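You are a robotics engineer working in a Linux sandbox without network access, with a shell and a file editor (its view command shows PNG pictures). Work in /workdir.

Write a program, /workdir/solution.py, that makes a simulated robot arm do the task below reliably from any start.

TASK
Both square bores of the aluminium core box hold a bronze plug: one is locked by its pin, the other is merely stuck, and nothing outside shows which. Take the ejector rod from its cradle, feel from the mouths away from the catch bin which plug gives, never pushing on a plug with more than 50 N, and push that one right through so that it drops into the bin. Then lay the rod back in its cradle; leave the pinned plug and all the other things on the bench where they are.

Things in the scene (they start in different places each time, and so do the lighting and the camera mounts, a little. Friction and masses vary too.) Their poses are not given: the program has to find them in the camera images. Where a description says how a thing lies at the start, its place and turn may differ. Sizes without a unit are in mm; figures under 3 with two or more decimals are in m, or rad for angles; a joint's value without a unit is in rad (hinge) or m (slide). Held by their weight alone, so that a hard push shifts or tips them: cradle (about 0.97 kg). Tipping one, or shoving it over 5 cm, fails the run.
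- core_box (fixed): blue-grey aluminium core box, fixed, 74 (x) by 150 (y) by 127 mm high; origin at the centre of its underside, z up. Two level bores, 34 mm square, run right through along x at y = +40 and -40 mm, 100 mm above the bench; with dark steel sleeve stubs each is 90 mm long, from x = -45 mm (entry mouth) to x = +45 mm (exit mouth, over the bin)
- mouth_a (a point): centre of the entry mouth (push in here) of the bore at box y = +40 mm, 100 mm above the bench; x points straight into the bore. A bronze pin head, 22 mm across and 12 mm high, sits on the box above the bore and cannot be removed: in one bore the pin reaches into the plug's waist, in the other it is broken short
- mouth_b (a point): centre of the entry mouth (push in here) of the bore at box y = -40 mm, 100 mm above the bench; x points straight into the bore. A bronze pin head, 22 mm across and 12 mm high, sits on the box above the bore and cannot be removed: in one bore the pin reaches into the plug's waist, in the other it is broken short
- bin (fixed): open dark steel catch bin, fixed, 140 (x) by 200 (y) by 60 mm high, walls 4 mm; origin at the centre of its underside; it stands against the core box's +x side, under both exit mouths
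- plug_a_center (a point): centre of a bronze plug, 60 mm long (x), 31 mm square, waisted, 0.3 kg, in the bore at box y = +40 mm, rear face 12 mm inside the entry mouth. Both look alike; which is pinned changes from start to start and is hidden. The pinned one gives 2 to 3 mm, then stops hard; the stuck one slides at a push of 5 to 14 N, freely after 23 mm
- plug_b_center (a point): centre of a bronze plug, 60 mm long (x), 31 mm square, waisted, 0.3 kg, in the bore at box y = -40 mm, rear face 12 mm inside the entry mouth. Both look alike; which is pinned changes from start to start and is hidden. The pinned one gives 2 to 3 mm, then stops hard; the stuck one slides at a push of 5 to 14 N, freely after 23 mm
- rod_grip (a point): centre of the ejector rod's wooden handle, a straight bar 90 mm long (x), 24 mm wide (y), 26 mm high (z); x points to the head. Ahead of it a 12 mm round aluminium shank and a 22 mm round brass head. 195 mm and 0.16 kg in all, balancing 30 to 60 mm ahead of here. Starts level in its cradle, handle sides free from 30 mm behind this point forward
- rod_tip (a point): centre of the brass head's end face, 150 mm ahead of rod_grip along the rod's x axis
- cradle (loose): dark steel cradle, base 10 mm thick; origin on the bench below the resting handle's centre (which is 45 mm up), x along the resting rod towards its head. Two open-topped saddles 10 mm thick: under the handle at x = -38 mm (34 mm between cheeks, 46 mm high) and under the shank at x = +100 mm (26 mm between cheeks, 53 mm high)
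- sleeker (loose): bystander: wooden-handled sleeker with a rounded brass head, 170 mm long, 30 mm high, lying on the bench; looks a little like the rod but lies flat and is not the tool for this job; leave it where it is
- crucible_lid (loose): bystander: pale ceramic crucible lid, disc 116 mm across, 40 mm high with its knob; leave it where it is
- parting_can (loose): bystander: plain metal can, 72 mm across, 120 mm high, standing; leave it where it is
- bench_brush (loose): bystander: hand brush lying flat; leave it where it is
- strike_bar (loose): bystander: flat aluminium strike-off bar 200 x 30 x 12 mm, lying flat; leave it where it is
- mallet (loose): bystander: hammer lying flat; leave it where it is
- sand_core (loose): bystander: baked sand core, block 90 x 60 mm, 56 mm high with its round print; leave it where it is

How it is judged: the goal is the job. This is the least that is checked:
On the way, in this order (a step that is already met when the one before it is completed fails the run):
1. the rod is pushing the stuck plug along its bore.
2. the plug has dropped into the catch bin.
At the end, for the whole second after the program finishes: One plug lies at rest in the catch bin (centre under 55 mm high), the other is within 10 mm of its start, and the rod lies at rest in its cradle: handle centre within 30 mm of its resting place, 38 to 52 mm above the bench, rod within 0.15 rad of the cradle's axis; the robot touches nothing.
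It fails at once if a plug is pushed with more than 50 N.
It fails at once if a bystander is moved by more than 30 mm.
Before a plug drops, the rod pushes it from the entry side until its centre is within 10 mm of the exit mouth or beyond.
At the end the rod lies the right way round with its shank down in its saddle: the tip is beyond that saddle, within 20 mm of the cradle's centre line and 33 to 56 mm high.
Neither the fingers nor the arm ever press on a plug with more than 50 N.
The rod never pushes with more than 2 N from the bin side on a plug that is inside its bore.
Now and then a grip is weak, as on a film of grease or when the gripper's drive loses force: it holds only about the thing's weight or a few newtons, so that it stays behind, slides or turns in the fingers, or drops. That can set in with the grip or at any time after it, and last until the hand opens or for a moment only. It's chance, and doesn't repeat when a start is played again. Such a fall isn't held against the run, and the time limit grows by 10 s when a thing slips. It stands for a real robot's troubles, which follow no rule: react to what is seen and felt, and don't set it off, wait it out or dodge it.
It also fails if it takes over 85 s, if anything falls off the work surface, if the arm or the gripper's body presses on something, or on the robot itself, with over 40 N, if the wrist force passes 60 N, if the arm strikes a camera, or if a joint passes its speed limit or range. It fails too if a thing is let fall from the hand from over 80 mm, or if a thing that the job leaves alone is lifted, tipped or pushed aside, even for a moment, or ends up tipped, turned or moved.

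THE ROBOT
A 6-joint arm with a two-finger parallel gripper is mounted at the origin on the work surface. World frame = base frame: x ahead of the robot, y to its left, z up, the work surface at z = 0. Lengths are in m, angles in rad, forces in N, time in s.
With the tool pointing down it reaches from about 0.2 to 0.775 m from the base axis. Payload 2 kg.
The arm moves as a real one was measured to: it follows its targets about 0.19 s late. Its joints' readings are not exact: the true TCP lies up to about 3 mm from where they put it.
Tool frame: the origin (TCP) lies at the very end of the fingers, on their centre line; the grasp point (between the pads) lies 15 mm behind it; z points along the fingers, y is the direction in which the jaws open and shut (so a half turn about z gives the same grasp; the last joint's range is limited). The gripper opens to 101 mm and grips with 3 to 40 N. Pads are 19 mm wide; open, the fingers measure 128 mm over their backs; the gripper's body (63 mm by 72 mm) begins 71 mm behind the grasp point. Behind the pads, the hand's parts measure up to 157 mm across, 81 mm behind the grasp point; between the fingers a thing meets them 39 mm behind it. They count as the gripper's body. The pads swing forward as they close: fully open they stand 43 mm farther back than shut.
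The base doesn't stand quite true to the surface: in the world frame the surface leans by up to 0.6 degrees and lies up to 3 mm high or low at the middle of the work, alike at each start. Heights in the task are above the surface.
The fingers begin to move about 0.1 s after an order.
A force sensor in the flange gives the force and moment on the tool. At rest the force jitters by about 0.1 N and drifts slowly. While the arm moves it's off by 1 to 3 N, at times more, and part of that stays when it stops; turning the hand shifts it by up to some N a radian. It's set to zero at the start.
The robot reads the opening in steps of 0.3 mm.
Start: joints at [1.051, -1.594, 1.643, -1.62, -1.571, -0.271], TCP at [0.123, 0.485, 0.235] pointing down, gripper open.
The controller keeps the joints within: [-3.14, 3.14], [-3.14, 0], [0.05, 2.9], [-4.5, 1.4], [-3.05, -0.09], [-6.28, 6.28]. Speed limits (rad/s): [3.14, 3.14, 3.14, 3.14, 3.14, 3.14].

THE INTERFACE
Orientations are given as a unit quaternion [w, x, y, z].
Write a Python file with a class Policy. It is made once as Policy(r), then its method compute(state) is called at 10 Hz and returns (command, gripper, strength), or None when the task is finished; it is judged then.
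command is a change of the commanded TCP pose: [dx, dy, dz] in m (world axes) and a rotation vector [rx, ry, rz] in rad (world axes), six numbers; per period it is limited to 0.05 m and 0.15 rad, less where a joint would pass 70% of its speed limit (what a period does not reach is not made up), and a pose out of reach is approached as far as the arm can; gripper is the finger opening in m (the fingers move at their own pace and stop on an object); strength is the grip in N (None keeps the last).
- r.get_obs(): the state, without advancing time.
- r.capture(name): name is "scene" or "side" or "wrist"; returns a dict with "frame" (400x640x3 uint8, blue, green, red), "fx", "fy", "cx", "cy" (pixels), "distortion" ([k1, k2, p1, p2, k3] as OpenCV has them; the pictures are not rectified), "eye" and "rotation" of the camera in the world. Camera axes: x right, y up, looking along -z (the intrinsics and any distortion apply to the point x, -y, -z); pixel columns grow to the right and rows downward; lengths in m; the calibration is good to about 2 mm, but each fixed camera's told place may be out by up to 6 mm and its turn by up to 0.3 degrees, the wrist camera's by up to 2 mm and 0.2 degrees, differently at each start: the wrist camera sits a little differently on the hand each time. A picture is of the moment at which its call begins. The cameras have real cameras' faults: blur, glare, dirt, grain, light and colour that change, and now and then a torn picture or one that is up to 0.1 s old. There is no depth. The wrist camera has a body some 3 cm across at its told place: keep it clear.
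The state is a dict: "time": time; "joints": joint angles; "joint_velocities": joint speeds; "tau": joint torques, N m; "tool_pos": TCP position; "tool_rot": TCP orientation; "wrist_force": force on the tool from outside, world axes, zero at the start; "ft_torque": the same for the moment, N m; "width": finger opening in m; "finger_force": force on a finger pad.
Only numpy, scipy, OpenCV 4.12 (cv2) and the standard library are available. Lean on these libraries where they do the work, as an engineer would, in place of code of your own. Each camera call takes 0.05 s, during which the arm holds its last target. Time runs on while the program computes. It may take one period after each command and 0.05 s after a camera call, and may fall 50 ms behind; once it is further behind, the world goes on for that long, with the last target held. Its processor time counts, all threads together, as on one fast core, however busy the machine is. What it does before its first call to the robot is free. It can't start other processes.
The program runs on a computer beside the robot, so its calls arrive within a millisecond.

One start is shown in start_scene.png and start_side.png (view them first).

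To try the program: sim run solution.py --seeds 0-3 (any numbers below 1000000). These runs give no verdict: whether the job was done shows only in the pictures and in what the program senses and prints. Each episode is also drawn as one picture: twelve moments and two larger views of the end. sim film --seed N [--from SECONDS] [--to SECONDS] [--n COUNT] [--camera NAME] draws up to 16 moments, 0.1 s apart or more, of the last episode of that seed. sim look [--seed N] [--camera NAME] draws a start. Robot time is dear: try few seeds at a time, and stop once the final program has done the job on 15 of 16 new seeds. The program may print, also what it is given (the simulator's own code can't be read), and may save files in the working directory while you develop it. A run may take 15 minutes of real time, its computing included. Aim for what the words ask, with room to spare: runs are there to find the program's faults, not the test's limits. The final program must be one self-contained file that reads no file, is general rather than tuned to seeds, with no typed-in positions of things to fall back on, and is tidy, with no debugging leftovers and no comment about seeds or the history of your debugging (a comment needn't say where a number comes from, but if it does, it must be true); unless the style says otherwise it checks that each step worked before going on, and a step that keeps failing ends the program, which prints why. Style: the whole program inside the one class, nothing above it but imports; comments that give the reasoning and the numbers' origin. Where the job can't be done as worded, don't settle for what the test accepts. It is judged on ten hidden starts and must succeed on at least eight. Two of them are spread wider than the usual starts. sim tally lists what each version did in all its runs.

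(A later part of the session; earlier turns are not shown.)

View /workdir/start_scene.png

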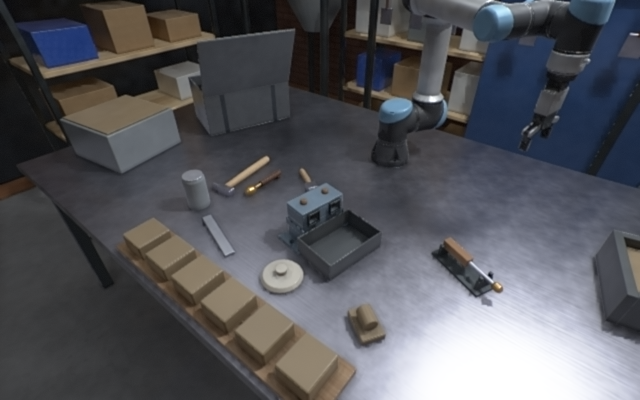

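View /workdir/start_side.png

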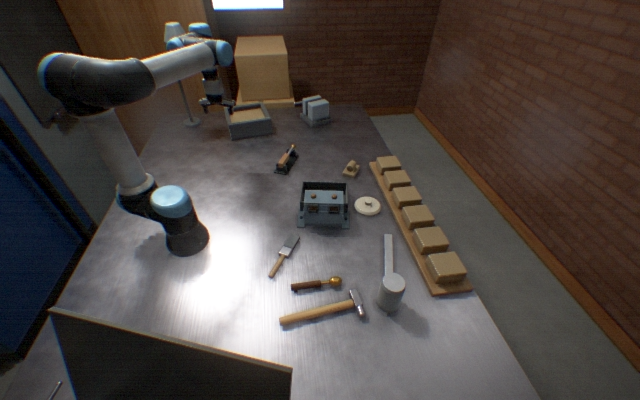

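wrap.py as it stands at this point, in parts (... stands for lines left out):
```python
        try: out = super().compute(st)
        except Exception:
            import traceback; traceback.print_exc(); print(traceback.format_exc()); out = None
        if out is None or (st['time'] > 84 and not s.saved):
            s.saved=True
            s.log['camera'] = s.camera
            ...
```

```bash
cd /workdir; cat > show.py <<'E'
import sys,pickle,cv2,numpy as np,glob
def load(f):
    L=pickle.load(open(f,'rb'))
    L['shots']=[(t,n,dict(c,frame=cv2.imdecode(c['frame'],1))) for t,n,c in L['shots']];return L
if __name__=='__main__':
    ims=[]
    for a in sys.argv[1:]:
        f,ts=a.split(':');L=load(glob.glob(f'd/run_*{f}.pkl')[0])
        for t in ts.split(','):
            s=min([s for s in L['shots'] if s[1]=='wrist'],key=lambda s:abs(s[0]-float(t)))
            im=s[2]['frame'].copy();cv2.putText(im,f'{f} {s[0]:.1f}',(5,20),0,.6,(0,255,255),2);ims.append(im)
    while len(ims)%3:ims.append(ims[0]*0)
    cv2.imwrite('m.png',np.vstack([np.hstack(ims[i:i+3]) for i in range(0,len(ims),3)]))
E
python3 show.py 21485:13.3,14.7,39.1 21487:13.7,15.1,30.5 21490:13.2,30,31.5
```

View /workdir/m.png

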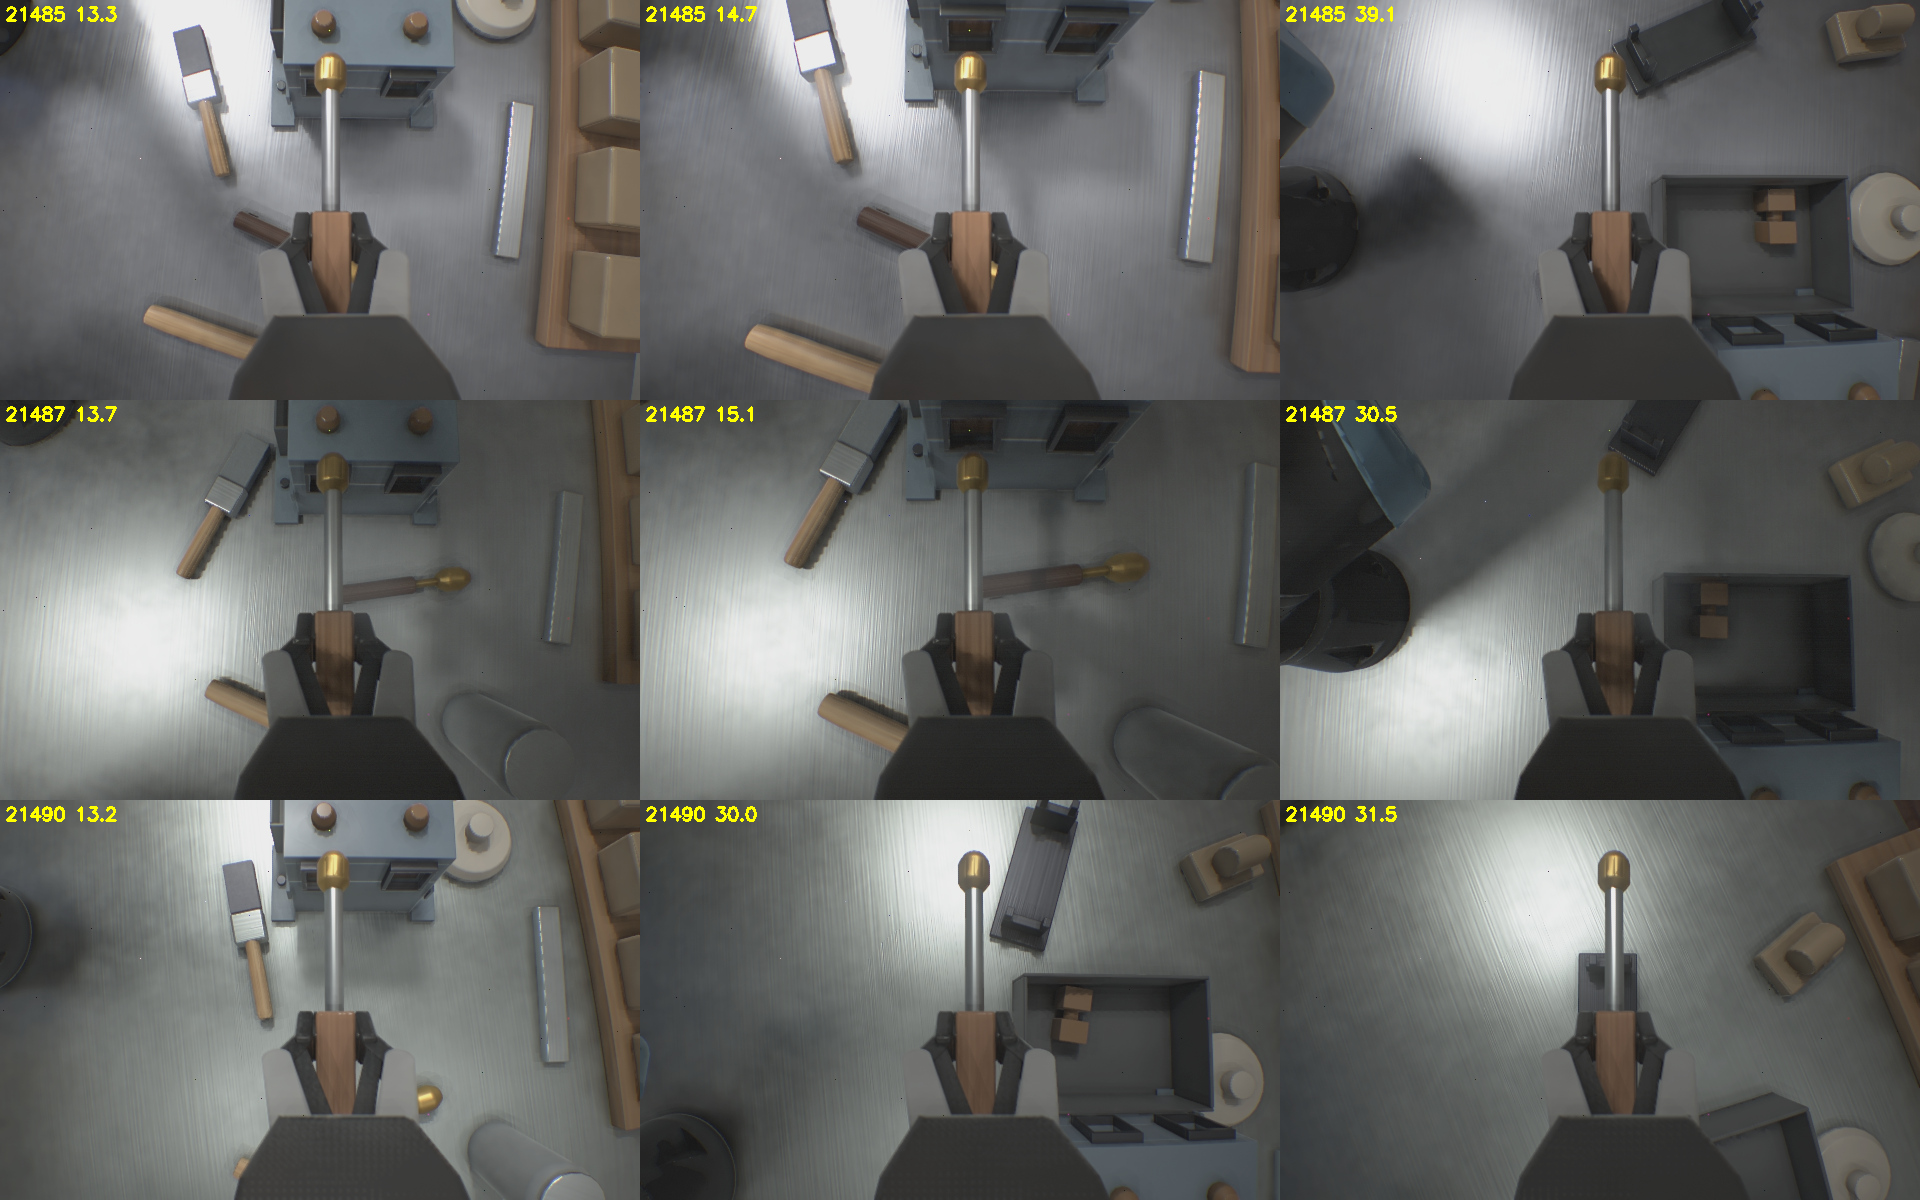

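```bash
cd /workdir; cat > src.py <<'E'
import itertools

import cv2
import numpy as np
from scipy.ndimage import uniform_filter1d
from scipy.optimize import least_squares
from scipy.spatial.transform import Rotation


class Policy:
    """Ejects the stuck plug from the core box with the rod, and lays the rod back.

    The rod and the box are found by their colours and then measured by fitting their edges
    in wrist pictures. The rod is gripped with the hand leaning back, so that the wrist camera
    looks straight down on rod and mouth together: its mounting error then cancels, and any
    slip of the rod can be seen. Each plug is felt for with a force limit. A rod that slips is
    laid down and gripped afresh; one that falls is looked for and picked up.

    Poses are 4x4 matrices in the world, in m and rad. The hand's frame has its origin between
    the pads, z up along the fingers and x towards the camera. The steps are generators that
    yield one command per period.
    """

    # From the task, in the frames of the box, the rod and the cradle.
    BORES = (0.04, -0.04)
    BORE_HEIGHT = 0.1
    MOUTH = -0.045
    TIP = 0.15
    REST_HEIGHT = 0.045
    SADDLE = 0.1

    # Grip near the balance point (30 to 60 mm), with the pads still on the handle (ends at
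    # 45 mm). The other spots are for when something is in the fingers' way.
    GRIP_SPOTS = (0.030, 0.018, 0.035)
    LEAN = 0.52  # about cancels the wrist camera's 25 degree tilt
    SQUEEZE = 40.0  # the most the gripper has
    WIDE, NARROW = 0.1, 0.05  # openings: out of the picture, and slim beside the handle
    CARRY_HEIGHT = 0.17  # the handle's underside clears the pin heads (139 mm) and the can
    STANDOFF = 0.018  # of the tip before a mouth: there the camera sees both

    # The stuck plug takes at most 14 N and the sensor may be 3 N out. Arm and grip were
    # measured to give 1 mm per 5.5 N, so at 1 mm a period the lag adds only some 10 N.
    PUSH_LIMIT = 20.0
    THROUGH = 0.088  # depth at which the plug's rear is at the end of the 90 mm bore

    # How far a guess may be out in x, y, z, yaw, roll and pitch.
    LEVEL = (0.01, 0.01, 0.006, 0.05, 0.003, 0.003)  # known to stand level
    TILTED = (0.01, 0.01, 0.015, 0.05, 0.003, 0.15)  # a rod that may lie on something
    KNOWN = (0.003, 0.003, 0.003, 0.005, 0.001, 0.001)  # measured from nearby already

    WARMTH = np.array([-1, -1, 2], np.float32)  # red against blue and green; zero for any grey
    TRUST = {"wrist": 3.0, "scene": 1.0, "side": 0.5}  # the nearest camera has the best picture

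    class Slip(Exception):
        """The rod has moved in the fingers."""

    class Drop(Exception):
        """The rod has left the fingers."""

    class Failure(Exception):
        """A step cannot be done."""

    def __init__(self, r):
        self.robot = r
        self.build_models()
        # The grasp point is 15 mm behind the TCP, and about 2.5 mm more at the handle's width.
        self.tool_to_hand = self.frame(z=-0.0175, roll=np.pi)
        self.state = self.target = None  # latest readings; commanded hand pose
        self.box = self.cradle = None
        self.camera = self.held = None  # wrist camera and gripped rod, in the hand's frame
        self.opening = self.WIDE
        self.lean, self.roll = self.LEAN, 0.0
        self.watching = False
        self.ticks = self.probes = self.blocked_grips = 0
        self.bores = list(self.BORES)  # the next one to try comes first
        self.pushed = self.binned = False
        self.steps = self.run()

    def compute(self, state):
        self.state = state
        return next(self.steps, None)

    def say(self, text):
        print(f"{self.state['time']:5.1f} s  {text}")

    # ------------------------------------------------------------------ the job

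    def run(self):
        self.target = self.hand()
        view = self.look(shots=1)
        camera = np.eye(4)
        camera[:3, :3], camera[:3, 3] = view["axes"], view["eye"]
        self.camera = np.linalg.inv(self.target) @ camera
        try:
            rod = yield from self.survey()
            for _ in range(6):
                last = yield from self.handle_rod(rod)
                rod = yield from self.find_rod(last)
                if self.rests_in_cradle(rod):
                    if self.binned:
                        self.say("done: a plug is in the bin and the rod is in its cradle")
                        return
                    if self.out_of_tries():
                        raise self.Failure("no plug could be pushed into the bin")
            raise self.Failure("the job is not done after six grips of the rod")
        except self.Failure as failure:
            self.say(f"giving up: {failure}")

    def handle_rod(self, rod):
        """Grip the rod, do what is left of the job and let go. Returns where it should lie now."""
        try:
            rod, gripped = yield from self.grip(rod)
            if not gripped:
                self.say("the rod was not gripped")
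            elif (yield from self.lift()):
                try:
                    if not self.pushed and not self.out_of_tries():
                        yield from self.go_to_box()
                        yield from self.eject()
                except self.Slip as slip:
                    self.say(f"{slip}: taking it back to grip it afresh")
                yield from self.put_back()
                rod = self.cradle @ self.frame(z=self.REST_HEIGHT)
        except self.Drop:
            self.say("the rod has left the fingers")
            rod = self.hand() @ self.held
        yield from self.let_go()
        return rod

    def out_of_tries(self):
        return self.probes >= 6  # three for each bore

    def survey(self):
        """Find the box, and return the rod's pose. Both are good to about 10 mm."""
        views = [self.look(name, 2) for name in ("scene", "side")]
        # From here the wrist camera looks down on the whole bench within the arm's reach.
        yield from self.travel(self.frame(0.40, 0.15, 0.36, pitch=-0.45), speed=0.3)
        area = (0.48, 0.12), 1.1
        for _ in range(3):
            wrist = [self.look()]
            # The sleeker and the brush match the rod's colours fairly well, but not its edges.
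            rods, boxes = [], []
            for score, x, y, yaw in self.search(views + wrist, "rod", 0.052, *area)[:3]:
                pose, support = self.fit(self.rod_model, self.frame(x, y, self.REST_HEIGHT, yaw), wrist, self.LEVEL)
                rods.append((score + support / 2, pose))
            # The box's top is symmetric: the bin's rim tells which way round it stands.
            for score, x, y, yaw in self.search(views + wrist, "box", 0.13, *area)[:3]:
                for half in (0, np.pi):
                    pose, support = self.fit(self.box_model, self.frame(x, y, 0, yaw + half), wrist, self.LEVEL)
                    _, rim = self.fit(self.bin_model, pose, wrist, self.KNOWN, (3,))
                    boxes.append((score + support / 2 + rim / 2, pose))
            self.dbg("survey", np.round([r[0] for r in rods], 2), np.round([b[0] for b in boxes], 2))  #D
            (rod_score, rod), (box_score, self.box) = self.best(rods), self.best(boxes)
            if min(rod_score, box_score) > 0.85:  # true matches score about 1.3
                return rod
        raise self.Failure("the rod and the core box were not both found")

    def find_rod(self, last):
        """The pose of the rod after the hand has let go of it at, or lost it near, 'last'."""
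        rod, support = self.fit(self.rod_model, last, [self.look()], self.TILTED, (16, 8, 4, 3))
        self.dbg("quick", self.coords(np.linalg.inv(last) @ rod).round(4), round(support, 2))  #D
        if support > 0.7:
            return rod
        centre = self.apply(last, (0.04, 0, 0))
        heading = self.coords(self.target)[3]
        for height, span in ((0.24, 0.7), (0.36, 1.1)):
            # The more the hand leans the nearer the camera is to it; less lean reaches farther.
            overhead = [self.frame(*centre[:2], height, heading) @ self.frame(-0.1 * lean, pitch=-lean)
                        for lean in (0.45, 0.25, 0.0)]
            yield from self.travel(min(overhead, key=lambda hand: self.overreach([hand])))
            views = [self.look(), self.look("scene", 2)]
            guesses = [last]
            for level in (0.02, 0.055):  # on the bench, or on the cradle, the bin or a bystander
                guesses += [self.frame(x, y, level - 0.007, yaw)
                            for _, x, y, yaw in self.search(views, "rod", level, centre, span)[:3]]
            fits = [self.fit(self.rod_model, guess, views[:1], self.TILTED, (12, 8, 4, 3)) for guess in guesses]
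            self.dbg("find", [(self.coords(p).round(3), round(float(s), 2)) for p, s in fits])  #D
            support, rod = self.best((s, pose) for pose, s in fits)
            if support > 0.6:
                return rod
        raise self.Failure("the rod is nowhere to be seen")

    def rests_in_cradle(self, rod):
        if self.cradle is None:
            return False
        off = self.coords(np.linalg.inv(self.cradle) @ rod) - (0, 0, self.REST_HEIGHT, 0, 0, 0)
        # A rod that has missed either saddle is tilted by about 0.15 rad or more.
        return bool(np.all(abs(off) < (0.015, 0.01, 0.01, 0.1, 0.1, 0.1)))

    def grip(self, rod):
        """Measure the rod from close by and close the fingers on it. Returns its pose and
        whether it is gripped."""
        spot = self.GRIP_SPOTS[self.blocked_grips % len(self.GRIP_SPOTS)]

        def hand_at(lean, ahead=0.0, aside=0.0, above=0.0):
            x, y, z, yaw, _, pitch = self.coords(rod @ self.frame(spot))
            # The fingers' corners reach 18 mm below the grasp point; the box stands on the bench.
            z = max(z, self.box[2, 3] + 0.023)
            return self.frame(x, y, z, yaw) @ self.frame(ahead, aside, above, pitch=pitch - lean)

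        def overreach(lean):
            home = [] if self.cradle is None else [self.cradle @ self.frame(spot, 0, self.REST_HEIGHT, pitch=-lean)]
            return self.overreach([hand_at(lean), hand_at(lean, above=0.11), *home])

        self.lean = min(np.linspace(self.LEAN, 0, 7), key=overreach)
        doubt = self.LEVEL if self.cradle is None else self.TILTED
        # Two views 40 mm apart sideways give the height by parallax.
        views = []
        for place, reaches in (((0.02, 0.04, 0.11), (14, 8, 4, 3)), ((0, 0, 0.05), (5, 3, 3))):
            yield from self.travel(hand_at(self.lean, *place))
            views.append(self.look())
            rod, support = self.fit(self.rod_model, rod, views, doubt, reaches)
        self.dbg("rod", self.coords(rod).round(4), round(support, 2), "lean", self.lean)  #D
        if support < 0.45:
            return rod, False
        if self.cradle is None:
            self.cradle = rod @ self.frame(z=-self.REST_HEIGHT)

        self.opening = self.NARROW
        yield from self.wait(2)
        if not (yield from self.move(hand_at(self.lean), speed=0.07, limit=8)):
            self.blocked_grips += 1
            return rod, False
        self.opening = 0.0
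        yield from self.wait(7)
        self.dbg("grip", self.state["width"], self.state["finger_force"])  #D
        if not 0.02 < self.state["width"] < 0.029:  # the handle is 24 by 26 mm
            return rod, False
        # Closing has centred the rod between the pads, but not changed its height or tilt.
        self.held, _ = self.fit(self.rod_model, np.linalg.inv(self.hand()) @ rod, [self.in_hand(self.look(shots=2))],
                                (0.005, 0.005, 0.001, 0.05, 0.001, 0.001))
        self.dbg("held0", self.coords(self.held).round(4), round(_, 2))  #D
        return rod, True

    def lift(self):
        """Raise the rod a little and see that it comes along; if not, lower it again."""
        if self.at_mouth():
            yield from self.withdraw()
            return True
        start = self.target
        yield from self.travel(self.frame(z=0.03) @ start, speed=0.08)
        try:
            self.measure_held(self.look(shots=2))
            return True
        except self.Slip as slip:
            self.say(f"{slip}: setting it down to grip it afresh")
            yield from self.move(start, speed=0.05, limit=8)
            return False

    def go_to_box(self):
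        def overreach(roll):
            self.roll = roll
            return self.overreach([self.tip_at(-0.025, y, above) for y in self.BORES for above in (0, 0.07)])

        # The head is round, so the hand may be rolled towards the base to reach a distant box.
        self.roll = min(sorted(np.linspace(-0.6, 0.6, 13), key=abs), key=overreach)
        self.dbg("roll", self.roll, self.coords(self.box).round(3))  #D
        self.watching = True
        yield from self.travel(*self.join([self.over_cradle(0.11), *self.lane(), self.tip_at(-0.015, 0.03, 0.07)]))
        # The box's front has parallel edges 6 to 8 mm apart, about the survey's error, so the
        # fit is started from several places.
        views = [self.past_rod(self.look())]
        fits = [self.fit(self.box_model, self.box @ self.frame(x, y), views, self.LEVEL)
                for x, y in ((0, 0), (0.006, 0.006), (0.006, -0.006), (-0.006, 0.006), (-0.006, -0.006))]
        support, box = self.best((s, pose) for pose, s in fits)
        self.dbg("box", self.coords(np.linalg.inv(self.box) @ box).round(4), [round(float(s), 2) for _, s in fits])  #D
        if support > 0.3:
            self.box = box

    def eject(self):
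        while not self.pushed and not self.out_of_tries():
            y = self.bores[0]
            depth = yield from self.probe(y)
            self.say(f"bore at y = {y * 1000:+.0f} mm: the rod went {depth * 1000:.0f} mm in")
            self.probes += 1
            self.pushed = depth > self.THROUGH - 0.008
            # The pinned plug stops the rod 14 to 15 mm in. A stop elsewhere is the sleeve's
            # edge or a jam, and the same bore is measured and tried again.
            if 0.009 < depth < 0.021:
                self.bores.reverse()
            yield from self.withdraw()

    def probe(self, y):
        """Push the rod into a bore until it is through or meets the force limit. Returns the depth."""
        yield from self.travel(self.tip_at(-self.STANDOFF, y), speed=0.12)
        view = self.look()
        self.measure_held(view)
        box, support = self.fit(self.box_model, self.box, [self.past_rod(view)], self.KNOWN, (5, 3, 3))
        self.dbg("box2", self.coords(np.linalg.inv(self.box) @ box).round(4), round(support, 2))  #D
        if support > 0.35:
            self.box = box
        depth, force = -0.005, 0.0
        yield from self.travel(self.tip_at(depth, y), speed=0.04)
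        tare = self.state["wrist_force"]  # the sensor's offset changes as the hand turns
        trace = []  #D
        while depth < self.THROUGH and force < self.PUSH_LIMIT:
            # Faster only well past the pinned plug's stop, and while the going is easy.
            depth += 0.002 if depth > 0.028 and force < 8 else 0.001
            yield from self.tick(self.tip_at(depth, y))
            force = np.linalg.norm(self.state["wrist_force"] - tare)
            trace.append((depth * 1e3, self.tip()[0] * 1e3 + 45, force))  #D
        if force < self.PUSH_LIMIT:
            yield from self.wait(3)
        self.dbg("trace", "max %.1f" % max(t[2] for t in trace), " ".join("%.0f/%.1f/%.1f" % t for t in trace if 10 < t[0] < 21))  #D
        return self.tip()[0] - self.MOUTH

    def withdraw(self):
        """Draw the rod straight back out of the bore."""
        self.watching, watched = False, self.watching  # a slip is dealt with once it is out
        yield from self.tick(self.hand())  # take the load off at once
        back = self.box[:3, 0] * (self.MOUTH - self.STANDOFF - self.tip()[0])
        yield from self.travel(self.frame(*back) @ self.target, speed=0.1, limit=40, settle=False)
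        self.watching = watched

    def put_back(self):
        """Carry the rod home, looking into the bin on the way, and lower it into its saddles."""
        self.watching = False
        if self.at_mouth():
            yield from self.withdraw()
        route = [self.tip_at(-self.STANDOFF, -0.06, 0.07), *self.lane()[::-1]]
        if self.pushed and not self.binned:
            yield from self.travel(*self.join(route))
            self.pushed = self.binned = self.plug_in_bin()
            self.say("the plug is in the bin" if self.binned else "no plug is to be seen in the bin")
        yield from self.travel(*self.join([*route, self.over_cradle(0.11)]))

        view = self.look(shots=2)
        held, support = self.see_held(view)
        if support > 0.45:
            self.held = held
        # The cradle is loose, and a slipping rod may have knocked it.
        cradle, seen = self.fit(self.cradle_model, self.cradle, [self.past_rod(view)], (0.01, 0.01, 0.001, 0.02, 0.001, 0.001))
        self.dbg("cradle", self.coords(np.linalg.inv(self.cradle) @ cradle).round(4), round(seen, 2), "held", self.coords(self.held).round(4), round(support, 2))  #D
        if seen > 0.6:
            self.cradle = cradle
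        # A drooping rod meets the front saddle first, and is levelled by it as the hand sinks.
        droop = max(self.coords(self.held)[5] - self.lean, 0)
        yield from self.move(self.over_cradle(0.018, droop), speed=0.12, limit=10, settle=False)
        yield from self.move(*[self.over_cradle(0, d) for d in np.linspace(droop, 0, 4)], speed=0.04, limit=10)

    def let_go(self):
        """Open the fingers and rise to where the rod can be seen; they open wide only once clear."""
        self.held, self.watching, self.opening = None, False, self.NARROW
        yield from self.wait(5)
        yield from self.travel(self.frame(z=0.03) @ self.target, speed=0.1, settle=False)
        self.opening = self.WIDE
        yield from self.travel(self.frame(z=0.04) @ self.target, speed=0.12)

    def plug_in_bin(self):
        view = self.past_rod(self.look(shots=2))
        x, y = np.meshgrid(np.arange(0.043, 0.172, 0.002), np.arange(-0.094, 0.095, 0.002))
        warmth, seen = self.lay_flat(view, self.apply(self.box, np.dstack([x, y, np.full(x.shape, 0.035)])))
        # Bronze was measured to be 0.35 to 0.6 warmer than the bin. A plug covers 1000 to 1900 mm2.
        area = 4 * np.count_nonzero(seen * warmth > 0.18)
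        self.dbg("bin", area, round(seen.mean(), 2), np.percentile(warmth[seen > 0], [80, 90, 95, 98]).round(2))  #D
        return area > 400

    # ------------------------------------------------------------------ places

    def tip(self):
        """The held rod's tip in the box's frame."""
        return self.apply(np.linalg.inv(self.box) @ self.hand() @ self.held, (self.TIP, 0, 0))

    def at_mouth(self, margin=0.012):
        """Whether the tip is in a bore, or less than the margin before one."""
        x, y, z = self.tip()
        return self.MOUTH - margin < x < 0.06 and abs(y) < 0.06 and abs(z - self.BORE_HEIGHT) < 0.025

    def tip_at(self, depth, y, above=0.0):
        """Hand pose that lays the rod along the bores, its tip this far past the mouths."""
        rod = self.frame(self.MOUTH + depth - self.TIP, y, self.BORE_HEIGHT + above, roll=self.roll)
        return self.box @ rod @ np.linalg.inv(self.held)

    def over_cradle(self, above, droop=0.0):
        """Hand pose that has the shank this far above its saddle, if the rod droops by this angle."""
        x, y, z = np.linalg.inv(self.held)[:3, 3]
        # The fingers must stay between the saddles, and a steep rod's head off the bench.
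        lever = self.SADDLE - np.clip(x, -0.015, 0.075) + 0.025 * np.sin(droop) ** 2
        return self.cradle @ self.frame(self.SADDLE - lever * np.cos(droop), y,
                                        self.REST_HEIGHT + z + lever * np.sin(droop) + above, pitch=-self.lean)

    def lane(self):
        """Hand poses from beside the bin to the box's front corner, on the side nearer the robot.
        Going round rather than over, a rod that droops hits nothing and one that falls can be
        picked up. The bin is 100 mm wide to either side; the first pose has all of it in view."""
        side = np.sign(np.linalg.inv(self.box)[1, 3])
        return [self.box @ self.frame(x, side * y, self.CARRY_HEIGHT, roll=roll, pitch=-self.lean)
                for x, y, roll in ((0.04, 0.16, 0), (-0.14, 0.16, self.roll), (-0.195, 0.11, self.roll))]

    def join(self, route):
        """Up to carrying height, then the rest of a route from the leg the hand is nearest to."""
        stops = np.array([pose[:2, 3] for pose in route])
        gaps = np.linalg.norm(stops - self.target[:2, 3], axis=1)
        detours = gaps[:-1] + gaps[1:] - np.linalg.norm(np.diff(stops, axis=0), axis=1)
        rise = max(self.box[2, 3] + self.CARRY_HEIGHT - 0.015 - self.target[2, 3], 0)
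        return [self.frame(z=rise) @ self.target, *route[np.argmin(np.round(detours, 3)[::-1]) * -1 - 1:]]

    def overreach(self, hands):
        """By how much the worst of these poses folds or stretches the arm too far (0 if none)."""
        worst = 0.0
        for hand in hands:
            # The link lengths are a UR5e's, which match this arm's joint and TCP readings.
            tool = hand @ np.linalg.inv(self.tool_to_hand)
            wrist = tool[:3, 3] - 0.333 * tool[:3, 2]
            turn = np.arctan2(wrist[1], wrist[0]) - np.arcsin(min(0.1333 / np.hypot(*wrist[:2]), 1))
            across = np.array([-np.sin(turn), np.cos(turn), 0])
            link = np.cross(across, tool[:3, 2])
            span = np.linalg.norm(wrist + 0.0997 * link / np.linalg.norm(link) - 0.1333 * across - (0, 0, 0.1625))
            worst = max(worst, 0.2 - span, span - 0.77)  # the elbow between about 0.7 and 2.65 rad
        return worst

    # ------------------------------------------------------------------ moving

    def hand(self):
        tool = np.eye(4)
        tool[:3, :3] = Rotation.from_quat(self.state["tool_rot"], scalar_first=True).as_matrix()
        tool[:3, 3] = self.state["tool_pos"]
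        return tool @ self.tool_to_hand

    def tick(self, target):
        """One period, commanding the hand to this pose."""
        old, new = (pose @ np.linalg.inv(self.tool_to_hand) for pose in (self.target, target))
        turn = Rotation.from_matrix(new[:3, :3] @ old[:3, :3].T).as_rotvec()
        self.target = target
        yield np.r_[new[:3, 3] - old[:3, 3], turn], self.opening, self.SQUEEZE
        self.ticks += 1
        if self.held is not None:
            self.watch_grip()

    def wait(self, periods):
        for _ in range(periods):
            yield from self.tick(self.target)

    def move(self, *goals, speed=0.25, limit=25.0, settle=True):
        """Move through the poses, turning at 1 rad/s at most. Stops and returns False if the
        force changes by more than the limit; turning the hand alone changes it by up to 10 N."""
        keys = np.array([self.coords(pose) for pose in (self.target, *goals)])
        # Turn the short way, unless that would wind the last joint out of its range.
        wound = self.state["joints"][0] - self.state["joints"][5]
        yaw = np.unwrap(np.r_[wound, keys[:, 3]])[1:]
        yaw[1:] -= 2 * np.pi * np.sign(yaw[1:]) * (abs(yaw[1:]) > 5.0)
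        keys[:, 3] = yaw
        legs = np.diff(keys, axis=0)
        seconds = np.maximum(np.linalg.norm(legs[:, :3], axis=1) / speed, np.linalg.norm(legs[:, 3:], axis=1))
        due = np.r_[0, np.cumsum(10 * seconds + 1e-6)]
        path = np.array([np.interp(np.arange(-1, due[-1] + 2), due, key) for key in keys.T]).T
        path = uniform_filter1d(path, 3, axis=0, mode="nearest")[1:]  # soft starts and corners
        tare = self.state["wrist_force"]
        for point in [*path, *[path[-1]] * (3 if settle else 0)]:  # 0.3 s outlasts the arm's lag
            yield from self.tick(self.frame(*point))
            if np.linalg.norm(self.state["wrist_force"] - tare) > limit:
                self.dbg("blocked", (self.state["wrist_force"] - tare).round(1))  #D
                yield from self.tick(self.hand())
                return False
        return True

    def travel(self, *goals, settle=True, **how):
        """A move through free space, which has to arrive."""
        if not (yield from self.move(*goals, settle=settle, **how)):
            raise self.Failure("the hand met something on its way")
        if settle and np.linalg.norm((self.hand() - self.target)[:3, 3]) > 0.002:
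            # What the controller cut off at a joint's limit is not made up: start again from
            # where the arm really is.
            self.dbg("short", (self.hand() - self.target)[:3, 3])  #D
            yield from self.wait(3)
            self.target = self.hand()
            yield from self.move(goals[-1], speed=0.08)
            self.target = self.hand()

    # ------------------------------------------------------------------ the rod in the hand

    def watch_grip(self):
        if self.state["width"] < 0.008:  # less than the 12 mm shank
            raise self.Drop
        # A picture costs half a period, so only every third period gets one. A slip has to
        # show in a second picture too, since one may be torn.
        if self.watching and self.ticks % 3 == 0:
            if self.has_slipped(*self.see_held(self.look(shots=1))):
                self.check_held(*self.see_held(self.look(shots=1)))

    def measure_held(self, view):
        """Take up a small shift of the rod in the fingers; a large one is a slip."""
        pose, support = self.see_held(view)
        self.dbg("measure", np.round(self.shift(pose), 4), round(support, 2))  #D
        self.check_held(pose, support)
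        if support > 0.5:
            self.held = pose

    def check_held(self, pose, support):
        if self.has_slipped(pose, support):
            slide, turn = self.shift(pose)
            raise self.Slip(f"the rod has slid {slide * 1000:.0f} mm and turned {turn:.2f} rad in the fingers")

    def has_slipped(self, pose, support):
        # The limits are some ten times the scatter measured with a firm grip.
        slide, turn = self.shift(pose)
        self.dbg("held", np.round(self.shift(pose), 4), round(support, 2), self.state["width"], round(self.state["finger_force"], 1))  #D
        return self.state["width"] < 0.019 or (support > 0.45 and (abs(slide) > 0.004 or abs(turn) > 0.15))

    def shift(self, pose):
        """How far the pads have slid along the rod, and how far it has turned between them."""
        slide = np.linalg.inv(pose)[0, 3] - np.linalg.inv(self.held)[0, 3]
        return slide, self.coords(np.linalg.inv(self.held) @ pose)[5]

    def see_held(self, view):
        """The rod's pose in the hand, and the fit's support. Between the pads it can only slide
        and pitch; in a bore, where its head is hidden, it can only slide."""
        hidden = self.at_mouth(margin=0.002)
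        model = self.handle_model if hidden else self.rod_model
        doubt = (0.02, 0.002, 0.001, 0.02, 0.001, 0.001 if hidden else 0.2)
        views = [self.in_hand(view)]
        pose, support = self.fit(model, self.held, views, doubt, (16, 5, 3))
        if support < 0.65:  # it may have moved farther than the fit reaches
            guesses = [self.frame(pitch=turn) @ self.held @ self.frame(slide) for slide in (0, -0.02, 0.02)
                       for turn in ((0,) if hidden else (0.25, 0.5, 0.8, -0.25))]
            fits = [self.fit(model, guess, views, doubt, (16, 5, 3)) for guess in guesses]
            self.dbg("wide", round(support, 2), max(s for _, s in fits))  #D
            support, pose = self.best([(support, pose)] + [(s, p) for p, s in fits if s > support + 0.1])
        return pose, support

    def in_hand(self, view):
        """A wrist view in the hand's frame, where the rod stands still however the arm moves."""
        clear = view["clear"].copy()
        clear[255:] = 0  # from here down the shut fingers cover the handle's sides
        return dict(view, eye=self.camera[:3, 3], axes=self.camera[:3, :3], clear=clear)

    def past_rod(self, view):
        """A wrist view without what the held rod and the shut fingers cover."""
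        clear = view["clear"].copy()
        clear[200:, 265:400] = 0
        ends = self.project(self.in_hand(view), self.apply(self.held, [(0, 0, 0), (0.14, 0, 0)]))
        cv2.line(clear, *ends.round().astype(int).tolist(), 0, 44)
        return dict(view, clear=clear)

    # ------------------------------------------------------------------ seeing

    def look(self, name="wrist", shots=3):
        return self.make_view(name, [self.robot.capture(name) for _ in range(shots)])

    @staticmethod
    def make_view(name, shots):
        view = dict(shots[-1], name=name)
        # The median calms the grain and outvotes a torn picture. Contrasts are taken as ratios,
        # to be independent of the light; adding 15 keeps the grain in dark places small.
        picture = np.median([s["frame"] for s in shots], axis=0) if len(shots) > 1 else view["frame"]
        view["colour"] = cv2.GaussianBlur(picture.astype(np.float32), (0, 0), 0.7) + 15
        view["axes"] = Rotation.from_quat(view["rotation"], scalar_first=True).as_matrix()
        view["clear"] = np.zeros(picture.shape[:2], np.uint8)
        view["clear"][4:-4, 4:-4] = 1
        if name == "wrist":
            # The open fingers fill the picture below row 240, but for a gap down to row 305.
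            view["clear"][240:] = 0
            view["clear"][240:305, 275:385] = 1
        return view

    @staticmethod
    def project(view, points):
        local = (points - view["eye"]) @ view["axes"]
        xy = local[..., :2] * (1, -1) / np.maximum(-local[..., 2:], 1e-3)
        # These cameras have no tangential distortion. The cap keeps points far outside the
        # picture from folding back into it, which cv2.projectPoints would let them do.
        r2 = np.minimum((xy ** 2).sum(-1, keepdims=True), 4)
        k1, k2, _, _, k3 = view["distortion"]
        return xy * (1 + r2 * (k1 + r2 * (k2 + r2 * k3))) * (view["fx"], view["fy"]) + (view["cx"], view["cy"])

    @staticmethod
    def sample(image, pixels):
        return cv2.remap(image, pixels.astype(np.float32), None, cv2.INTER_LINEAR)

    def lay_flat(self, view, grid):
        """Warmth at a grid of world points, less the light's tint, and which of them are seen."""
        pixels = self.project(view, grid)
        seen = self.sample(view["clear"], pixels)
        warmth = np.log(np.maximum(self.sample(view["colour"], pixels), 1)) @ self.WARMTH
        return warmth - (np.median(warmth[seen > 0]) if seen.any() else 0), seen

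    def search(self, views, what, height, centre, span):
        """Likely (score, x, y, yaw) of the 'rod' or 'box', best first. The views are laid over
        one another at the height of its top, and its colour pattern is tried at every turn."""
        cell = 0.004
        n = int(span / cell)
        mid = (n - 1) / 2
        axis = (np.arange(n) - mid) * cell
        grid = np.dstack([*np.meshgrid(centre[0] + axis, centre[1] + axis), np.full((n, n), height)])
        total, weight = np.zeros((n, n), np.float32), np.full((n, n), 1e-3, np.float32)
        for view in views:
            warmth, seen = self.lay_flat(view, grid)
            share = cv2.blur(cv2.erode(seen, np.ones((5, 5))).astype(np.float32), (5, 5)) * self.TRUST[view["name"]]
            total += share * warmth
            weight += share
        plan = total / weight

        # The patterns are drawn in mm.
        if what == "rod":  # wood and brass are warm
            x, y = np.meshgrid(np.arange(-74, 176), np.arange(-35.5, 36))
            pattern = 1.0 * ((abs(x) < 45) & (abs(y) < 13) | (abs(x - 138) < 12) & (abs(y) < 11))
        else:  # two warm pin heads on a cool top
            x, y = np.meshgrid(np.arange(-51.5, 52), np.arange(-87.5, 88))
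            pattern = 2.5 * (np.hypot(x, abs(y) - 40) < 11) - ((abs(x) < 37) & (abs(y) < 75))
        pattern = cv2.GaussianBlur(pattern.astype(np.float32), (0, 0), 3)[2::4, 2::4]
        pattern = (pattern - pattern.mean()) / (pattern.std() * pattern.size)
        corner = np.array([x[2, 2], y[2, 2]]) / 1000

        peaks = []
        for yaw in np.radians(np.arange(0, 360 if what == "rod" else 180, 5)):
            turn = self.frame(yaw=yaw)[:2, :2]
            turned = cv2.warpAffine(plan, np.c_[turn, mid - turn @ (mid, mid)], (n, n),
                                    flags=cv2.INTER_LINEAR | cv2.WARP_INVERSE_MAP)
            score = cv2.matchTemplate(turned, pattern, cv2.TM_CCORR)
            mean, square = (cv2.blur(m, pattern.shape[::-1], anchor=(0, 0)) for m in (turned, turned ** 2))
            # Normalised correlation, with a floor so that grain on the bare bench scores low.
            score /= np.sqrt(square - mean ** 2 + 0.02 ** 2)[:score.shape[0], :score.shape[1]]
            for _ in range(3):
                _, top, _, at = cv2.minMaxLoc(score)
                peaks.append((top, *(turn @ ((np.array(at) - mid) * cell - corner) + centre[:2]), yaw))
                cv2.circle(score, at, 20, -1, -1)
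        kept = []
        for peak in sorted(peaks, reverse=True):
            if all(np.hypot(peak[1] - k[1], peak[2] - k[2]) > 0.05 for k in kept):
                kept.append(peak)
        return kept

    def fit(self, model, guess, views, doubt, reaches=(8, 5, 3, 3)):
        """Pull a model's edges onto those in the views, looking for them within each reach
        (pixels) in turn. Returns the pose and its support: the share of its edge points that
        end within a pixel of an edge."""
        def loss(square):
            # Cauchy for the edges, some of which are false; plain squares for the six doubts.
            rho = np.array([np.log1p(square), 1 / (1 + square), np.zeros_like(square)])
            rho[0, -6:], rho[1, -6:] = square[-6:], 1
            return rho

        def residuals(trial):
            moved = guess @ self.frame(*trial * doubt)
            misses = [(self.project(v, self.apply(moved, p)) * n).sum(1) - edge for v, p, n, edge in matches]
            return np.concatenate(misses + [3 * trial])  # a full doubt weighs as much as 3 pixels

        change, support = np.zeros(6), 0.0
        for reach in reaches:
            pose = guess @ self.frame(*change * doubt)
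            matches, tried = [], 0
            for view in views:
                points, normals, warm = self.outline(model, pose, view)
                if len(points):
                    pixels = self.project(view, self.apply(pose, points))
                    offset, found = self.find_edges(view, pixels, normals, warm, reach)
                    matches.append((view, points[found], normals[found], ((pixels * normals).sum(1) + offset)[found]))
                    tried += len(points)
            if sum(len(match[1]) for match in matches) < 12:
                return guess, 0.0
            result = least_squares(residuals, change, loss=loss, f_scale=reach / 4, max_nfev=6)
            change, support = result.x, np.count_nonzero(abs(result.fun[:-6]) < 1) / tried
        return guess @ self.frame(*change * doubt), support

    def outline(self, model, pose, view):
        """A model's visible edge points (in its own frame), their normals in the picture (outward
        for warm parts), and which of them belong to warm parts."""
        segments = [(a, b, False) for a, b in model["lines"]]
        for part in model["warm"]:
            hull = cv2.convexHull(self.project(view, self.apply(pose, part)).astype(np.float32), returnPoints=False)
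            ring = part[hull.ravel()]
            segments += [(a, b, True) for a, b in zip(ring, np.roll(ring, -1, axis=0))]
        start, end, warm = map(np.array, zip(*segments))
        run = self.project(view, self.apply(pose, end)) - self.project(view, self.apply(pose, start))
        length = np.linalg.norm(run, axis=1) + 1e-9
        count = np.clip(np.round(length / 3), 1, 40).astype(int)  # a point every 3 pixels
        index = np.repeat(np.arange(len(count)), count)
        along = np.concatenate([(np.arange(c) + 0.5) / c for c in count])[:, None]
        points = start[index] + along * (end - start)[index]
        normals = (run[:, ::-1] * (1, -1) / length[:, None])[index]

        visible = self.sample(view["clear"], self.project(view, self.apply(pose, points))[None])[0] > 0
        ray = self.apply(np.linalg.inv(pose), view["eye"]) - points + 1e-9
        for solid in model["solids"]:
            bounds = (np.array(solid) + (0.0005, -0.0005)).T  # shrunk, not to hide its own edges
            crossing = (bounds[:, None] - points) / ray
            visible &= np.maximum(crossing.min(0).max(1), 0) > crossing.max(0).min(1)
        return points[visible], normals[visible], warm[index][visible]

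    def find_edges(self, view, pixels, normals, warm, reach):
        """The offset along each normal to the best edge within reach, and whether there is one."""
        steps = np.arange(-reach - 1, reach + 1.1, 0.5)
        profile = self.sample(view["colour"], pixels[:, None] + steps[:, None] * normals[:, None])
        fall = (profile[:, :-4] - profile[:, 4:]) / (profile.mean(1, keepdims=True) + 1e-3)
        steps = steps[2:-2]
        cooling = fall @ self.WARMTH
        strength = np.where(warm[:, None], cooling, np.hypot(cooling, fall.mean(2)))
        best = np.argmax(strength * (1 - 0.5 * (steps / reach) ** 2), axis=1)[:, None]  # nearer is likelier
        peak = np.take_along_axis(strength, best, axis=1)
        # The centroid of the peak's top gives the fraction of a pixel.
        top = np.maximum(strength - 0.6 * peak, 0) * (abs(np.arange(len(steps)) - best) <= 4) + 1e-9
        return (top * steps).sum(1) / top.sum(1), peak[:, 0] > 0.03

    def build_models(self):
        """Models for fit(): 'warm' convex parts are found by their colour's outline, 'lines' by
        any contrast, and 'solids' hide what lies behind them."""
        def block(*spans):
            return np.array(list(itertools.product(*spans)))

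        def edges(*spans):
            return [(a, b) for a, b in itertools.combinations(block(*spans), 2) if np.count_nonzero(a - b) == 1]

        def turned(profile):
            around = np.linspace(0, 2 * np.pi, 24, endpoint=False)
            return np.array([(h, r * np.cos(a), r * np.sin(a)) for h, r in profile for a in around])

        # Sizes are the task's, except these, measured in wrist pictures: the length and tapers of
        # the rod's head, the pin heads' chamfer and x, the sleeves' outside and the cradle's base.
        handle = block((-0.045, 0.045), (-0.012, 0.012), (-0.013, 0.013))
        head = turned([(0.127, 0.006), (0.133, 0.011), (0.145, 0.011), (0.150, 0.008)])
        self.rod_model = dict(warm=[handle, head], lines=[], solids=[])
        self.handle_model = dict(warm=[handle], lines=[], solids=[])

        body = (-0.037, 0.037), (-0.075, 0.075), (0.0, 0.127)
        pin = turned([(0.127, 0.011), (0.135, 0.011), (0.139, 0.008)])[:, [1, 2, 0]]
        sleeves = [((-0.045, 0.045), (y - 0.0205, y + 0.0205), (0.0795, 0.1205)) for y in self.BORES]
        lines = edges(body[0], body[1], (0.127,))
        for _, ys, zs in sleeves:
            lines += edges((-0.045,), ys, zs) + edges((-0.037,), ys, zs[1:])
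        self.box_model = dict(warm=[pin + (-0.003, y, 0) for y in self.BORES], lines=lines, solids=[body, *sleeves])
        self.bin_model = dict(warm=[], lines=edges((0.037, 0.177), (-0.1, 0.1), (0.06,)), solids=[body])
        self.cradle_model = dict(warm=[], lines=edges((-0.056, 0.1185), (-0.035, 0.035), (0.01,)), solids=[])

    # ------------------------------------------------------------------ small tools

    @staticmethod
    def frame(x=0.0, y=0.0, z=0.0, yaw=0.0, roll=0.0, pitch=0.0):
        """A pose. Positive pitch dips the x axis."""
        pose = np.eye(4)
        pose[:3, :3] = Rotation.from_euler("ZXY", [yaw, roll, pitch]).as_matrix()
        pose[:3, 3] = x, y, z
        return pose

    @staticmethod
    def coords(pose):
        """The six arguments of frame() that give this pose."""
        return np.r_[pose[:3, 3], Rotation.from_matrix(pose[:3, :3]).as_euler("ZXY")]

    @staticmethod
    def apply(pose, points):
        return np.asarray(points) @ pose[:3, :3].T + pose[:3, 3]

    @staticmethod
    def best(scored):
        return max(scored, key=lambda pair: pair[0])
E
python3 - <<'E'
s=open('src.py').read()
s=s.replace("        return [self.frame(z=rise) @ self.target, *route[np.argmin(np.round(detours, 3)[::-1]) * -1 - 1:]]",
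"        leg = np.flatnonzero(detours < detours.min() + 0.001)[-1]  # at a stop, the leg that leaves it\n        return [self.frame(z=rise) @ self.target, *route[leg + 1:]]")
open('src.py','w').write(s)
s=open('wrap.py').read()
s=s.replace("        if out is None or","        out = s.inject(st, out)\n        if out is None or")
s+='''
    fault = 0
    def inject(s, st, out):
        if out is None or FAULT is None or s.fault == 2: return out
        kind, when = FAULT
        if s.fault == 0 and s.held is not None:
            x, y, z = s.tip()
            if eval(when): s.fault = 1; s.t0 = st['time']; print('   INJECT', kind, round(st['time'], 1))
        if s.fault == 1:
            if out[1] > 0.01 or (kind == 'blip' and st['time'] > s.t0 + 0.6): s.fault = 2; return out
            if kind == 'drop':
                if st['time'] > s.t0 + 0.55: s.fault = 2
                return out[0], 0.04, out[2]
            return out[0], out[1], 3.0
        return out
'''
open('wrap.py','w').write(s)
E
cat > mk.sh <<'E'
grep -v '#D$' src.py > solution.py
(cat src.py wrap.py; echo "FAULT = ${2:-None}") > ${1:-dev.py}
E
sh mk.sh; sh mk.sh f1.py "('weak','True')"; sh mk.sh f2.py "('weak','abs(y)<.06 and abs(z-.1)<.01 and x>-.05')"
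sim run dev.py --seeds 14,15 & sim run f1.py --seeds 17 > o1 & sim run f2.py --seeds 18 > o2; wait; cat o1 o2
```

```text
seed 14: ran (41.77 s, 0.37 s of it while the program computed)
  peaks (forces smoothed over 0.04 s; joint_speed as a share of its limit): {'wrist_N': 25.96, 'joint_speed': 0.43}
  printed:
         2.2   survey [1.36 0.7  0.78] [1.32 0.98 0.74 0.68 0.48 0.56]
         5.7   rod [ 0.4166  0.3464  0.0414  0.8039 -0.0002  0.0002] 0.78 lean 0.52
         8.0   grip 0.02332 36.294729709625244
         8.0   held0 [-0.0254 -0.0026  0.0145  0.0044  0.0025  0.5206] 0.82
         9.0   measure [-0.     -0.0038] 0.82
         9.0   roll 0.0 [ 0.54  -0.069 -0.004  1.39   0.    -0.   ]
        13.4   box [ 0.003  -0.0059  0.     -0.0058 -0.     -0.0002] [0.68, 0.32, 0.68, 0.31, 0.37]
        14.9   measure [ 0.0001 -0.0026] 0.76
        14.9   box2 [ 0.     -0.0003  0.0002  0.0005 -0.     -0.    ] 0.88
        18.9   trace max 25.1 10/8.5/0.8 11/9.3/0.7 12/10.3/1.2 13/11.4/3.4 14/12.0/3.7 15/12.9/3.9 16/13.8/7.8 17/14.1/12.8 18/14.4/18.1 19/14.8/25.1
     18.9 s  bore at y = +40 mm: the rod went 15 mm in
        21.0   measure [0.0001 0.001 ] 0.83
        21.0   box2 [ 0.0008 -0.0004  0.0004  0.0002  0.     -0.    ] 0.7
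        29.9   trace max 3.7 10/8.3/0.5 11/9.2/0.7 12/10.5/0.5 13/11.3/0.1 14/11.9/3.1 15/13.1/3.1 16/13.9/3.7 17/14.9/2.9 18/16.1/2.8 19/16.9/2.2 20/17.9/2.4
     29.9 s  bore at y = -40 mm: the rod went 88 mm in
        34.1   bin 2240 0.97 [0.03 0.16 0.51 0.55]
     34.1 s  the plug is in the bin
        36.2   cradle [ 0.0002  0.0015  0.     -0.0003 -0.      0.    ] 1.0 held [-0.0255 -0.0025  0.0145  0.0033  0.0019  0.5211] 0.82
        40.3   quick [-0.0003  0.0001  0.0019  0.0073 -0.      0.0127] 0.91
     40.3 s  done: a plug is in the bin and the rod is in its cradle
    log d/run_1799219154_12427.pkl
seed 15: ran (41.39 s, 0.59 s of it while the program computed)
  peaks (forces smoothed over 0.04 s; joint_speed as a share of its limit): {'wrist_N': 26.03, 'joint_speed': 0.45}
  printed:
         2.2   survey [1.36 0.78 0.65] [1.19 0.99 0.52 0.55 0.52 0.55]
         5.6   rod [ 0.5735  0.2414  0.0415  0.5924 -0.0002  0.0003] 0.77 lean 0.52
         8.0   grip 0.023055 36.360400915145874
         8.0   held0 [-0.0254  0.0001  0.0144 -0.0015 -0.0008  0.5205] 0.8
         9.0   measure [-0.     -0.0038] 0.83
         9.0   roll 0.0 [ 0.511 -0.035 -0.003  1.338 -0.    -0.   ]
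        13.2   box [ 0.0014 -0.0033  0.0009 -0.0095 -0.0001 -0.0003] [0.7, 0.45, 0.71, 0.17, 0.69]
        14.6   measure [ 0.0001 -0.0023] 0.79
        14.6   box2 [ 0.0002 -0.0001  0.0002  0.0013 -0.      0.    ] 0.84
        18.6   trace max 21.7 10/8.2/0.3 11/9.5/0.1 12/10.3/0.5 13/11.3/0.8 14/12.2/2.6 15/13.0/3.4 16/13.9/3.0 17/14.5/11.3 18/14.7/16.1 19/15.0/21.7
     18.6 s  bore at y = +40 mm: the rod went 15 mm in
        20.8   measure [0.     0.0011] 0.83
        20.8   box2 [ 0.0007 -0.0004 -0.      0.0005 -0.     -0.    ] 0.63
        29.7   trace max 3.8 10/8.5/0.8 11/9.3/0.8 12/10.2/0.4 13/11.5/0.6 14/12.0/3.6 15/12.9/3.3 16/14.2/3.3 17/15.0/3.6 18/15.9/3.4 19/17.2/3.1 20/18.0/3.3
     29.7 s  bore at y = -40 mm: the rod went 88 mm in
        33.9   bin 2904 0.97 [0.06 0.32 0.56 0.61]
     33.9 s  the plug is in the bin
        35.8   cradle [-0.0001  0.0014  0.     -0.0014  0.     -0.    ] 0.97 held [-0.0255  0.0001  0.0144 -0.0007 -0.0004  0.5199] 0.83
        39.9   quick [-0.0004  0.0001 -0.0008  0.0044  0.     -0.0019] 0.91
     39.9 s  done: a plug is in the bin and the rod is in its cradle
    log d/run_1799219154_12429.pkl
seed 14 drawn, picture: /workdir/pics/film_23_14.png
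seed 15 drawn, picture: /workdir/pics/film_23_15.png
2 run
seed 17: ran (65.1 s, 0.8 s of it while the program computed)
  peaks (forces smoothed over 0.04 s; joint_speed as a share of its limit): {'wrist_N': 27.36, 'joint_speed': 0.5}
  printed:
         2.2   survey [1.26 0.92 0.68] [1.54 1.08 0.68 0.74 0.73 0.68]
         5.4   rod [0.4491 0.2884 0.0422 0.755  0.     0.0002] 0.9 lean 0.52
         7.8   grip 0.023055 36.14615321159363
         7.8   held0 [-0.0253 -0.0014  0.0145 -0.001  -0.0003  0.5205] 0.82
       INJECT weak 7.8
         8.8   measure [ 0.0006 -0.0053] 0.79
         8.8   roll 0.0 [ 0.566 -0.054 -0.004  1.566  0.    -0.   ]
        12.6   wide 0.63 0.7380952380952381
        13.1   box [ 0.0057 -0.0041  0.0019 -0.003   0.     -0.0003] [0.66, 0.3, 0.67, 0.19, 0.33]
        14.6   measure [0.0001 0.0028] 0.78
        14.6   box2 [-0.0004 -0.0004  0.0005 -0.0005  0.     -0.    ] 0.69
     19.0 s  the rod has slid 8 mm and turned 0.00 rad in the fingers: taking it back to grip it afresh
        23.2   cradle [ 0.0003  0.0007  0.      0.0011 -0.     -0.    ] 0.68 held [-0.0336 -0.0013  0.0193 -0.0015 -0.0006  0.5065] 0.75
        25.1   blocked [-0.5  0.3 10.2]
        27.2   quick [ 0.0004 -0.0002 -0.0001  0.0004 -0.     -0.0057] 0.9
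        29.2   rod [ 0.4496  0.2891  0.042   0.7567 -0.0001  0.002 ] 0.88 lean 0.52
        31.6   grip 0.023055 36.18324816226959
        31.6   held0 [-0.0255 -0.0014  0.0146 -0.0013 -0.0006  0.5205] 0.81
        32.6   measure [-0.0001 -0.0096] 0.82
        32.6   roll 0.0 [ 0.571 -0.049 -0.002  1.562  0.    -0.   ]
        36.8   box [ 0.0004  0.0003 -0.0007 -0.0006 -0.     -0.0002] [0.69, 0.45, 0.69, 0.61, 0.67]
        38.3   measure [0.0001 0.0055] 0.81
        38.3   box2 [-0.0003 -0.0003  0.0007 -0.      0.     -0.    ] 0.66
        42.3   trace max 23.3 10/8.3/0.7 11/9.5/1.2 12/10.3/1.2 13/11.3/1.1 14/12.5/1.3 15/13.3/1.5 16/13.6/7.2 17/13.9/13.6 18/14.2/18.0 19/14.5/23.3
     42.3 s  bore at y = +40 mm: the rod went 14 mm in
        44.4   measure [-0.     -0.0006] 0.8
        44.4   box2 [ 0.0005 -0.0002  0.0014  0.0001  0.     -0.    ] 0.87
        53.3   trace max 3.9 10/8.5/0.8 11/9.3/0.9 12/10.2/0.7 13/11.5/0.5 14/12.1/3.8 15/12.9/3.6 16/14.1/3.2 17/14.9/3.4 18/15.8/3.5 19/17.1/3.3 20/17.8/3.9
     53.3 s  bore at y = -40 mm: the rod went 88 mm in
        57.5   bin 2616 0.97 [0.01 0.22 0.49 0.57]
     57.5 s  the plug is in the bin
        59.4   cradle [ 0.0001  0.0005  0.     -0.0008 -0.     -0.    ] 0.6 held [-0.0255 -0.0014  0.0147 -0.0019 -0.0009  0.5242] 0.81
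        63.5   quick [-0.0001 -0.0001 -0.0009  0.003  -0.     -0.0042] 0.9
     63.5 s  done: a plug is in the bin and the rod is in its cradle
    log d/run_1799219154_12424.pkl
seed 17 drawn, picture: /workdir/pics/film_21_17.png
1 run
seed 18: ran (64.85 s, 1.05 s of it while the program computed)
  peaks (forces smoothed over 0.04 s; joint_speed as a share of its limit): {'wrist_N': 26.36, 'joint_speed': 0.43}
  printed:
         2.2   survey [1.34 0.8  0.84] [1.31 1.07 0.72 0.7  0.62 0.63]
         6.2   rod [ 0.4034  0.3873  0.0419  0.8768 -0.0003 -0.    ] 0.87 lean 0.52
         8.5   grip 0.02332 36.221739649772644
         8.5   held0 [-0.0257 -0.002   0.0146  0.0002  0.      0.5206] 0.8
         9.5   measure [ 0.     -0.0085] 0.8
         9.5   roll 0.0 [ 0.53   0.05  -0.003  1.347 -0.    -0.   ]
        13.6   box [ 0.0031 -0.006   0.0009 -0.0063  0.     -0.0003] [0.67, 0.27, 0.66, 0.19, 0.3]
        15.1   measure [-0.0002 -0.0028] 0.75
        15.1   box2 [ 0.0007 -0.0004 -0.0005  0.0006  0.     -0.    ] 0.59
       INJECT weak 16.4
     19.2 s  the rod has slid 4 mm and turned 0.00 rad in the fingers: taking it back to grip it afresh
        23.2   cradle [ 0.0012  0.001   0.0001 -0.0005 -0.     -0.    ] 0.77 held [-0.0305 -0.0019  0.0171 -0.0003 -0.0002  0.5233] 0.77
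        27.3   quick [ 0.0005  0.0001  0.0002  0.0002 -0.     -0.0036] 0.92
        29.3   rod [ 0.4041  0.389   0.0404  0.8787 -0.0003 -0.013 ] 0.88 lean 0.52
        31.7   grip 0.02332 36.24820411205292
        31.7   held0 [-0.0255 -0.0021  0.0145  0.0012  0.0006  0.5206] 0.82
        32.7   measure [-0.     -0.0046] 0.85
        32.7   roll 0.0 [ 0.537  0.053 -0.002  1.341 -0.    -0.   ]
        36.7   box [-0.0005  0.0004  0.0002  0.0026 -0.0002 -0.0003] [0.68, 0.66, 0.67, 0.67, 0.68]
        38.3   measure [-0.0002 -0.0003] 0.81
        38.3   box2 [ 0.0006 -0.0004 -0.0005 -0.0005  0.     -0.    ] 0.53
        42.1   trace max 22.0 10/8.5/1.1 11/9.3/0.7 12/10.2/0.4 13/11.5/0.2 14/12.3/0.7 15/13.2/2.3 16/13.6/11.2 17/13.9/16.1 18/14.2/22.0
     42.1 s  bore at y = +40 mm: the rod went 14 mm in
        44.3   measure [0.     0.0006] 0.86
        44.3   box2 [-0.0001 -0.0004 -0.0013  0.0007 -0.     -0.    ] 0.25
        53.2   trace max 4.8 10/8.5/0.6 11/9.3/0.4 12/10.2/0.9 13/11.5/0.7 14/12.3/1.9 15/12.8/3.5 16/14.1/4.2 17/14.9/4.8 18/15.8/4.5 19/17.1/4.4 20/17.9/4.1
     53.2 s  bore at y = -40 mm: the rod went 88 mm in
        57.4   bin 2696 0.97 [0.05 0.32 0.47 0.54]
     57.4 s  the plug is in the bin
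        59.2   cradle [ 0.0017 -0.0001  0.0001 -0.     -0.     -0.    ] 0.77 held [-0.0255 -0.0021  0.0144  0.0006  0.0002  0.5178] 0.81
        63.3   quick [-0.0005  0.0005 -0.0008 -0.0009 -0.     -0.0072] 0.92
     63.3 s  done: a plug is in the bin and the rod is in its cradle
    log d/run_1799219155_12434.pkl
seed 18 drawn, picture: /workdir/pics/film_24_18.png
1 run
```

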